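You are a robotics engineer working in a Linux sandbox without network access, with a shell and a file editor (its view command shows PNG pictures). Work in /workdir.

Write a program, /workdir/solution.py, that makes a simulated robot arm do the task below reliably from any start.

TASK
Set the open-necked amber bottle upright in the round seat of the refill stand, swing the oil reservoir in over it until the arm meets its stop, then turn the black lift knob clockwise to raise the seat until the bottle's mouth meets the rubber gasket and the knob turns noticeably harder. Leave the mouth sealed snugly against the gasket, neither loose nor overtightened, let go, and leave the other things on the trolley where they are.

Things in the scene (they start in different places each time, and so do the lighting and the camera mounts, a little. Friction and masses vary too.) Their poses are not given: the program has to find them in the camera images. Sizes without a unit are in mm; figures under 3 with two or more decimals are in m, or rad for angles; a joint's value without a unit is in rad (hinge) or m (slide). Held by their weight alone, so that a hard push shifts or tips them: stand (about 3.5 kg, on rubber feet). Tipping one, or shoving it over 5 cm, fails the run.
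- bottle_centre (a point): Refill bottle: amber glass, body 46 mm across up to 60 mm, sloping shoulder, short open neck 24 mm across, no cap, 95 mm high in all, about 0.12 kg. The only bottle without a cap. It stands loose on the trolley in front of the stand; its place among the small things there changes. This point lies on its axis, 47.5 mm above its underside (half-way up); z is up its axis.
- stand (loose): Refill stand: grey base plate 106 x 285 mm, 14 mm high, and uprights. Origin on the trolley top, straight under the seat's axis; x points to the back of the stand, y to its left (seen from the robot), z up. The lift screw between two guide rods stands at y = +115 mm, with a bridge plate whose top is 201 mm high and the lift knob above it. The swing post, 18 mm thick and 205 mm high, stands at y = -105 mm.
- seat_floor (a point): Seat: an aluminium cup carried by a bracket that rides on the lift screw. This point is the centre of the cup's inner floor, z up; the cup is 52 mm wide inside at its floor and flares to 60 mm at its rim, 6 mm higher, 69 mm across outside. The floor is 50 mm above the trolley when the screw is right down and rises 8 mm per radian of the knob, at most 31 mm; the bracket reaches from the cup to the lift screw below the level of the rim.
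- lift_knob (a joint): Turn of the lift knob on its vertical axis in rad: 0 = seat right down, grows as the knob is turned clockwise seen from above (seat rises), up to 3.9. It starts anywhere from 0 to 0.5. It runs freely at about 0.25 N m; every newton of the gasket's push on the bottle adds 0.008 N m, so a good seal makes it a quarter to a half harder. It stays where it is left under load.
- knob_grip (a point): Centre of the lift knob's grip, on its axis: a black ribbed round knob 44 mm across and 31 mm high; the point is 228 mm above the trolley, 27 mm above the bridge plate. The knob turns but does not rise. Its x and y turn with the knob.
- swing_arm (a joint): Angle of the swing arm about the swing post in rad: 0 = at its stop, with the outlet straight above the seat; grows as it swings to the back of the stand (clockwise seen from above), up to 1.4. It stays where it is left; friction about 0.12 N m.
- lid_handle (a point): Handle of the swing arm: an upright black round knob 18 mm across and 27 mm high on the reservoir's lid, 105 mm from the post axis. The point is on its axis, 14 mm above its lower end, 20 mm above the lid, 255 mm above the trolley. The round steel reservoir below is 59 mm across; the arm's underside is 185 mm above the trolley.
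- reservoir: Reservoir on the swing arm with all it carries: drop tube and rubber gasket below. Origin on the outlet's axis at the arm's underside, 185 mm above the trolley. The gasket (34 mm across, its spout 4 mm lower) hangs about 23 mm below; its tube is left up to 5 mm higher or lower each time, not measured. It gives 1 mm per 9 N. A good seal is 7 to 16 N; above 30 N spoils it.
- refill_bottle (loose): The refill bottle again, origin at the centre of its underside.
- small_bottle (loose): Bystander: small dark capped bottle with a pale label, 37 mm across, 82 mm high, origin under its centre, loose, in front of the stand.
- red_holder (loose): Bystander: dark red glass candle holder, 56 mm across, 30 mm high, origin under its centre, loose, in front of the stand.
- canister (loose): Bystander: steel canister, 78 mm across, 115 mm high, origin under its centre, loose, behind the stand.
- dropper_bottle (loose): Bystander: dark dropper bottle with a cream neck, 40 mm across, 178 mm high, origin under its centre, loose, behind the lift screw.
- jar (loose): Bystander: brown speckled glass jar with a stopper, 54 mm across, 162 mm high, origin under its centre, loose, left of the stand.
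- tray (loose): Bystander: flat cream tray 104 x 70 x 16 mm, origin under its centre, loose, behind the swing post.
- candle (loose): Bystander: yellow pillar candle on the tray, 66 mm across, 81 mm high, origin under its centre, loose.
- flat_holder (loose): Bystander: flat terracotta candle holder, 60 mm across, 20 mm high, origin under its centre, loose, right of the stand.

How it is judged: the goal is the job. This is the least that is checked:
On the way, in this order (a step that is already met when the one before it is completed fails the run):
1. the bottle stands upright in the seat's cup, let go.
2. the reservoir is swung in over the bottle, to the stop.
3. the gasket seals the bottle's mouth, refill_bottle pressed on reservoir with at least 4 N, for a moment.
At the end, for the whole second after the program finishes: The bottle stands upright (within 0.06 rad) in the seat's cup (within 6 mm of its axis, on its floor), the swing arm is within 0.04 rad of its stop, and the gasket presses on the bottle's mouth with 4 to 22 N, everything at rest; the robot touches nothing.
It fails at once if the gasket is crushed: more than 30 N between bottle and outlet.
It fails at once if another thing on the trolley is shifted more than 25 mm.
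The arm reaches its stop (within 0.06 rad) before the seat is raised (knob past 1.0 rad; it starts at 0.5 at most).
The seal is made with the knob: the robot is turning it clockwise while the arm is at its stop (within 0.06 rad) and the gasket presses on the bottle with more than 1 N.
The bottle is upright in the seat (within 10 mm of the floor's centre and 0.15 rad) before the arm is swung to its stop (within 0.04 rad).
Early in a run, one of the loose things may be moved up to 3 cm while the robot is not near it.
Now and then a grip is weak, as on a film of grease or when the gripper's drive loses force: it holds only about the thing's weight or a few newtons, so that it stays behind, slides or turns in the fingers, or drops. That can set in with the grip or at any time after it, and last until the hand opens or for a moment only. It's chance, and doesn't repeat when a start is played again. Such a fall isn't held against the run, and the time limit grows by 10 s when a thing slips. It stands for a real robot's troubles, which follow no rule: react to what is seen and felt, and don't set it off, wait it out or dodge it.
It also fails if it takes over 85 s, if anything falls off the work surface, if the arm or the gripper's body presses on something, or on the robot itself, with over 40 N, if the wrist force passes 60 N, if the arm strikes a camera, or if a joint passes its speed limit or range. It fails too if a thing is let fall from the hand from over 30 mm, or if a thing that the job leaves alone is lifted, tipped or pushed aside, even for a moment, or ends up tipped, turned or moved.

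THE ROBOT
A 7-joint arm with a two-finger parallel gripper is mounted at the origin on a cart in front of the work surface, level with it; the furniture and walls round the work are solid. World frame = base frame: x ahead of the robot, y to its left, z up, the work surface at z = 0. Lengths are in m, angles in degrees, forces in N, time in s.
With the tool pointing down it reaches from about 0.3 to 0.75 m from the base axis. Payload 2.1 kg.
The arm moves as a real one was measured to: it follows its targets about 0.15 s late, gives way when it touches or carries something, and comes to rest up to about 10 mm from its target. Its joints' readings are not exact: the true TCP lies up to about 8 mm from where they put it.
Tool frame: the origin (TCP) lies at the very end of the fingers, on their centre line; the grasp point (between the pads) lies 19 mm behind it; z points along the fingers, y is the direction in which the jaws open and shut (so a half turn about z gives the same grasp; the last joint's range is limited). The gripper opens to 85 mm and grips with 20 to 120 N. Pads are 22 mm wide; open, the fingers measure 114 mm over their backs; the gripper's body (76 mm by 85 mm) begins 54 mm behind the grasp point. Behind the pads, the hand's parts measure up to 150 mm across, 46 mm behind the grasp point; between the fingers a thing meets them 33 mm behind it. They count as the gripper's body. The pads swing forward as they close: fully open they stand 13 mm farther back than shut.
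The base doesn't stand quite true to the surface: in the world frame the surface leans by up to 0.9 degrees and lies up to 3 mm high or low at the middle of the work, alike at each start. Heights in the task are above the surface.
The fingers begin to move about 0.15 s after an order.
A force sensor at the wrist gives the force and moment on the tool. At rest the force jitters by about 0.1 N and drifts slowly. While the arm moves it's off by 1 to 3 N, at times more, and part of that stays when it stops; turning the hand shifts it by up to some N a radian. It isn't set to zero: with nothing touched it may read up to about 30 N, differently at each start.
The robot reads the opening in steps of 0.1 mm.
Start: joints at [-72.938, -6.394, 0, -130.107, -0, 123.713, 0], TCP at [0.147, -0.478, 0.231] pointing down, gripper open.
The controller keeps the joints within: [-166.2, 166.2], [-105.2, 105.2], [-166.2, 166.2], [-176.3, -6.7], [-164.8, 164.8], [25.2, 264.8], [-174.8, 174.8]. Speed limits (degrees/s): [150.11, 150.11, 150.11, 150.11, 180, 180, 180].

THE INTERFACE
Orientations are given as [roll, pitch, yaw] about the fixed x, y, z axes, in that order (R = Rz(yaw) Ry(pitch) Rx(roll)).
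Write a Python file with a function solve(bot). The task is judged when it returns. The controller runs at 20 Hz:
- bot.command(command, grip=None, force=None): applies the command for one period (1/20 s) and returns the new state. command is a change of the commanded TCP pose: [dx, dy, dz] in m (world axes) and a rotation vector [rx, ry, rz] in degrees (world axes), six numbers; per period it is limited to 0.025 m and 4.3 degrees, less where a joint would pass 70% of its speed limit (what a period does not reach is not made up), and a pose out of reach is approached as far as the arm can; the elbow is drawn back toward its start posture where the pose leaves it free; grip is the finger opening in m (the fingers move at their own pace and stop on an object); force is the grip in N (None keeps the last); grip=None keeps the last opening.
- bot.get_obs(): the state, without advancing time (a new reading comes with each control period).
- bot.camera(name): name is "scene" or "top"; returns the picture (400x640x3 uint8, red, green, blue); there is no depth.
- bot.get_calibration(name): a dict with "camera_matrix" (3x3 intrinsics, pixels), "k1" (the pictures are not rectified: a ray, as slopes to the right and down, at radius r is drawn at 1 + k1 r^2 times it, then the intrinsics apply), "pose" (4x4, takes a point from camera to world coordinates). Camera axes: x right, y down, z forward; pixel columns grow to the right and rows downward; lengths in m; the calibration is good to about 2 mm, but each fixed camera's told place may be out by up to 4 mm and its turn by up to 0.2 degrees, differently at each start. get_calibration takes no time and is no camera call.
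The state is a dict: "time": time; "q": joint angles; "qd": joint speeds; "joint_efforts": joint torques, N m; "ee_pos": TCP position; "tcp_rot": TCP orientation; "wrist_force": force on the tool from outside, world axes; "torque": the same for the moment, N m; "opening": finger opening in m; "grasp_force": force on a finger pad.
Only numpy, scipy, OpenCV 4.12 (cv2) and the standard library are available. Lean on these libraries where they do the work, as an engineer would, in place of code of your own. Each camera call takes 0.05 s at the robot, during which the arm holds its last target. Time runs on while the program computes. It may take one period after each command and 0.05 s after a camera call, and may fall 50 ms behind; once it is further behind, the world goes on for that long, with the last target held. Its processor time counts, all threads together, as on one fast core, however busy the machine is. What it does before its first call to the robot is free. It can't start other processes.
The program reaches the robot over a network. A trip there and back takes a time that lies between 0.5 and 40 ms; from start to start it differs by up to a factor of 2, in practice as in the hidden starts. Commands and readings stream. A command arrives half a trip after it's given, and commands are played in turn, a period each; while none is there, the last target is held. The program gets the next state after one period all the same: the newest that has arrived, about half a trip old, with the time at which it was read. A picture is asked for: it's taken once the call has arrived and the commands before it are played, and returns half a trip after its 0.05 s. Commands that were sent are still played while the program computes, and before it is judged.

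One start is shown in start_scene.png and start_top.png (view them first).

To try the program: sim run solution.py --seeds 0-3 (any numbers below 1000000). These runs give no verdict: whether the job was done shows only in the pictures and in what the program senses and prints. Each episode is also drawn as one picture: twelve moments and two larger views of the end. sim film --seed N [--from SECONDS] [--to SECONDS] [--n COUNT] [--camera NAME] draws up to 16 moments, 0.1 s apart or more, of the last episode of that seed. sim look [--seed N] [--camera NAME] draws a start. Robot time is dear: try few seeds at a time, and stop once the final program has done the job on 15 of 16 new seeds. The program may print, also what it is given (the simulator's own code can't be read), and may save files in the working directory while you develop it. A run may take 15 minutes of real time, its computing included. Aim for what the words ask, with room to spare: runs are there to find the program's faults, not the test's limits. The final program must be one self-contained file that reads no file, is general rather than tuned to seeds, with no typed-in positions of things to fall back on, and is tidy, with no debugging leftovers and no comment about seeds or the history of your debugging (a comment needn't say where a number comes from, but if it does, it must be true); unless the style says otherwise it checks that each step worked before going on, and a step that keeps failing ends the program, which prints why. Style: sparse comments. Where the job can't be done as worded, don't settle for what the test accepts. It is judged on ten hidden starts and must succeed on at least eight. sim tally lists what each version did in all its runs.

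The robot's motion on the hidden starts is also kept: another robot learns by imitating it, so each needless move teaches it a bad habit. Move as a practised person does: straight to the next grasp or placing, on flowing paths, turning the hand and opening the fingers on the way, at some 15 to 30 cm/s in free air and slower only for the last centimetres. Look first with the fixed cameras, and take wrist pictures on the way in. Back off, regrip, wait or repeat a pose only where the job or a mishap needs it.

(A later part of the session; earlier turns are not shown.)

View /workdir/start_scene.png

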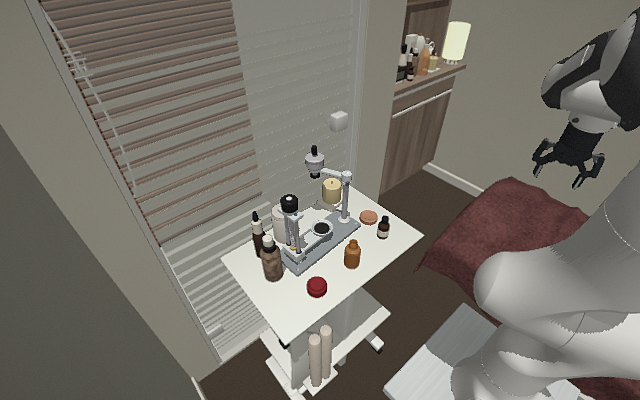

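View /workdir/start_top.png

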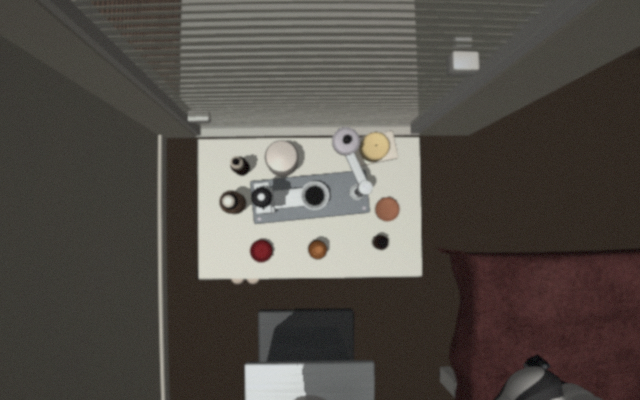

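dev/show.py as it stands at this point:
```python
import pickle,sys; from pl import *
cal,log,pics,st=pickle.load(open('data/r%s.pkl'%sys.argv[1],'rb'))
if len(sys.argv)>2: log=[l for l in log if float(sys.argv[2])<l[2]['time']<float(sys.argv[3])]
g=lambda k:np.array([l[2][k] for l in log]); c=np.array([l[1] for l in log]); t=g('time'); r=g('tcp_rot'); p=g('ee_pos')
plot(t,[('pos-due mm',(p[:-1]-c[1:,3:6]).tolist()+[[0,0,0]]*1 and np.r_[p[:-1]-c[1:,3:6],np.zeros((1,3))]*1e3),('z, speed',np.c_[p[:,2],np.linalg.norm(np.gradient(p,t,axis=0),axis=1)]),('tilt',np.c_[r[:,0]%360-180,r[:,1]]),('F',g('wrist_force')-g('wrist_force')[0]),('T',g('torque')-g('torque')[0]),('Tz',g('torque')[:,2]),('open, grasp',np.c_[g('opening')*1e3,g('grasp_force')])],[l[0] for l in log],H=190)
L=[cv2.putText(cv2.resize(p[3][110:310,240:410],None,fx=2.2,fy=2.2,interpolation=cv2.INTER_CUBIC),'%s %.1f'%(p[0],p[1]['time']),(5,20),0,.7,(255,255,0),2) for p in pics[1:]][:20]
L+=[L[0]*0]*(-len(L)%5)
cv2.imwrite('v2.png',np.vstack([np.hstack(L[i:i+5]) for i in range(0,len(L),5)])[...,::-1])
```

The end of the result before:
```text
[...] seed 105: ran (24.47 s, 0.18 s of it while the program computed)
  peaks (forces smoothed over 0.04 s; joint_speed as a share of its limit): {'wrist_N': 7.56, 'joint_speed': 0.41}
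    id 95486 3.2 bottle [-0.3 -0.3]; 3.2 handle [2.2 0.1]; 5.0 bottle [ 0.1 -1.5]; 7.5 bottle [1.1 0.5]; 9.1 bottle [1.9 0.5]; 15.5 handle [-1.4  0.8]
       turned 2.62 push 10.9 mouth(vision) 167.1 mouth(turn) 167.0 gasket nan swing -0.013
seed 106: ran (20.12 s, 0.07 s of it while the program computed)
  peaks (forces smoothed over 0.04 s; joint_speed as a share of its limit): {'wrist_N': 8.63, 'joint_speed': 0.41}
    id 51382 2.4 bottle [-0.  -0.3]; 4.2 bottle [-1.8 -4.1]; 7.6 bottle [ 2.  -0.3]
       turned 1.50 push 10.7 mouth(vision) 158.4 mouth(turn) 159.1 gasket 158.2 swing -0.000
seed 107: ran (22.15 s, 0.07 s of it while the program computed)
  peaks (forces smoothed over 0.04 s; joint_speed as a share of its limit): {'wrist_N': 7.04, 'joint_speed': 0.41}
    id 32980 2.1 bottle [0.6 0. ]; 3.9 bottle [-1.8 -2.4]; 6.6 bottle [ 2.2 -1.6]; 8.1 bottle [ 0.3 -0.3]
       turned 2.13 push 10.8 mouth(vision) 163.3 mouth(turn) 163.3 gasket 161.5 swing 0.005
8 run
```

```bash
cd /workdir; python3 dev/show.py 38660; cp v.png a1.png; cp v2.png a2.png; python3 dev/show.py 27395 2 12; cp v.png b1.png;  python3 dev/show.py 38657 2 14; cp v.png c1.png; cp v2.png c2.png
```

View /workdir/a1.png

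View /workdir/b1.png

View /workdir/c1.png

View /workdir/c2.png

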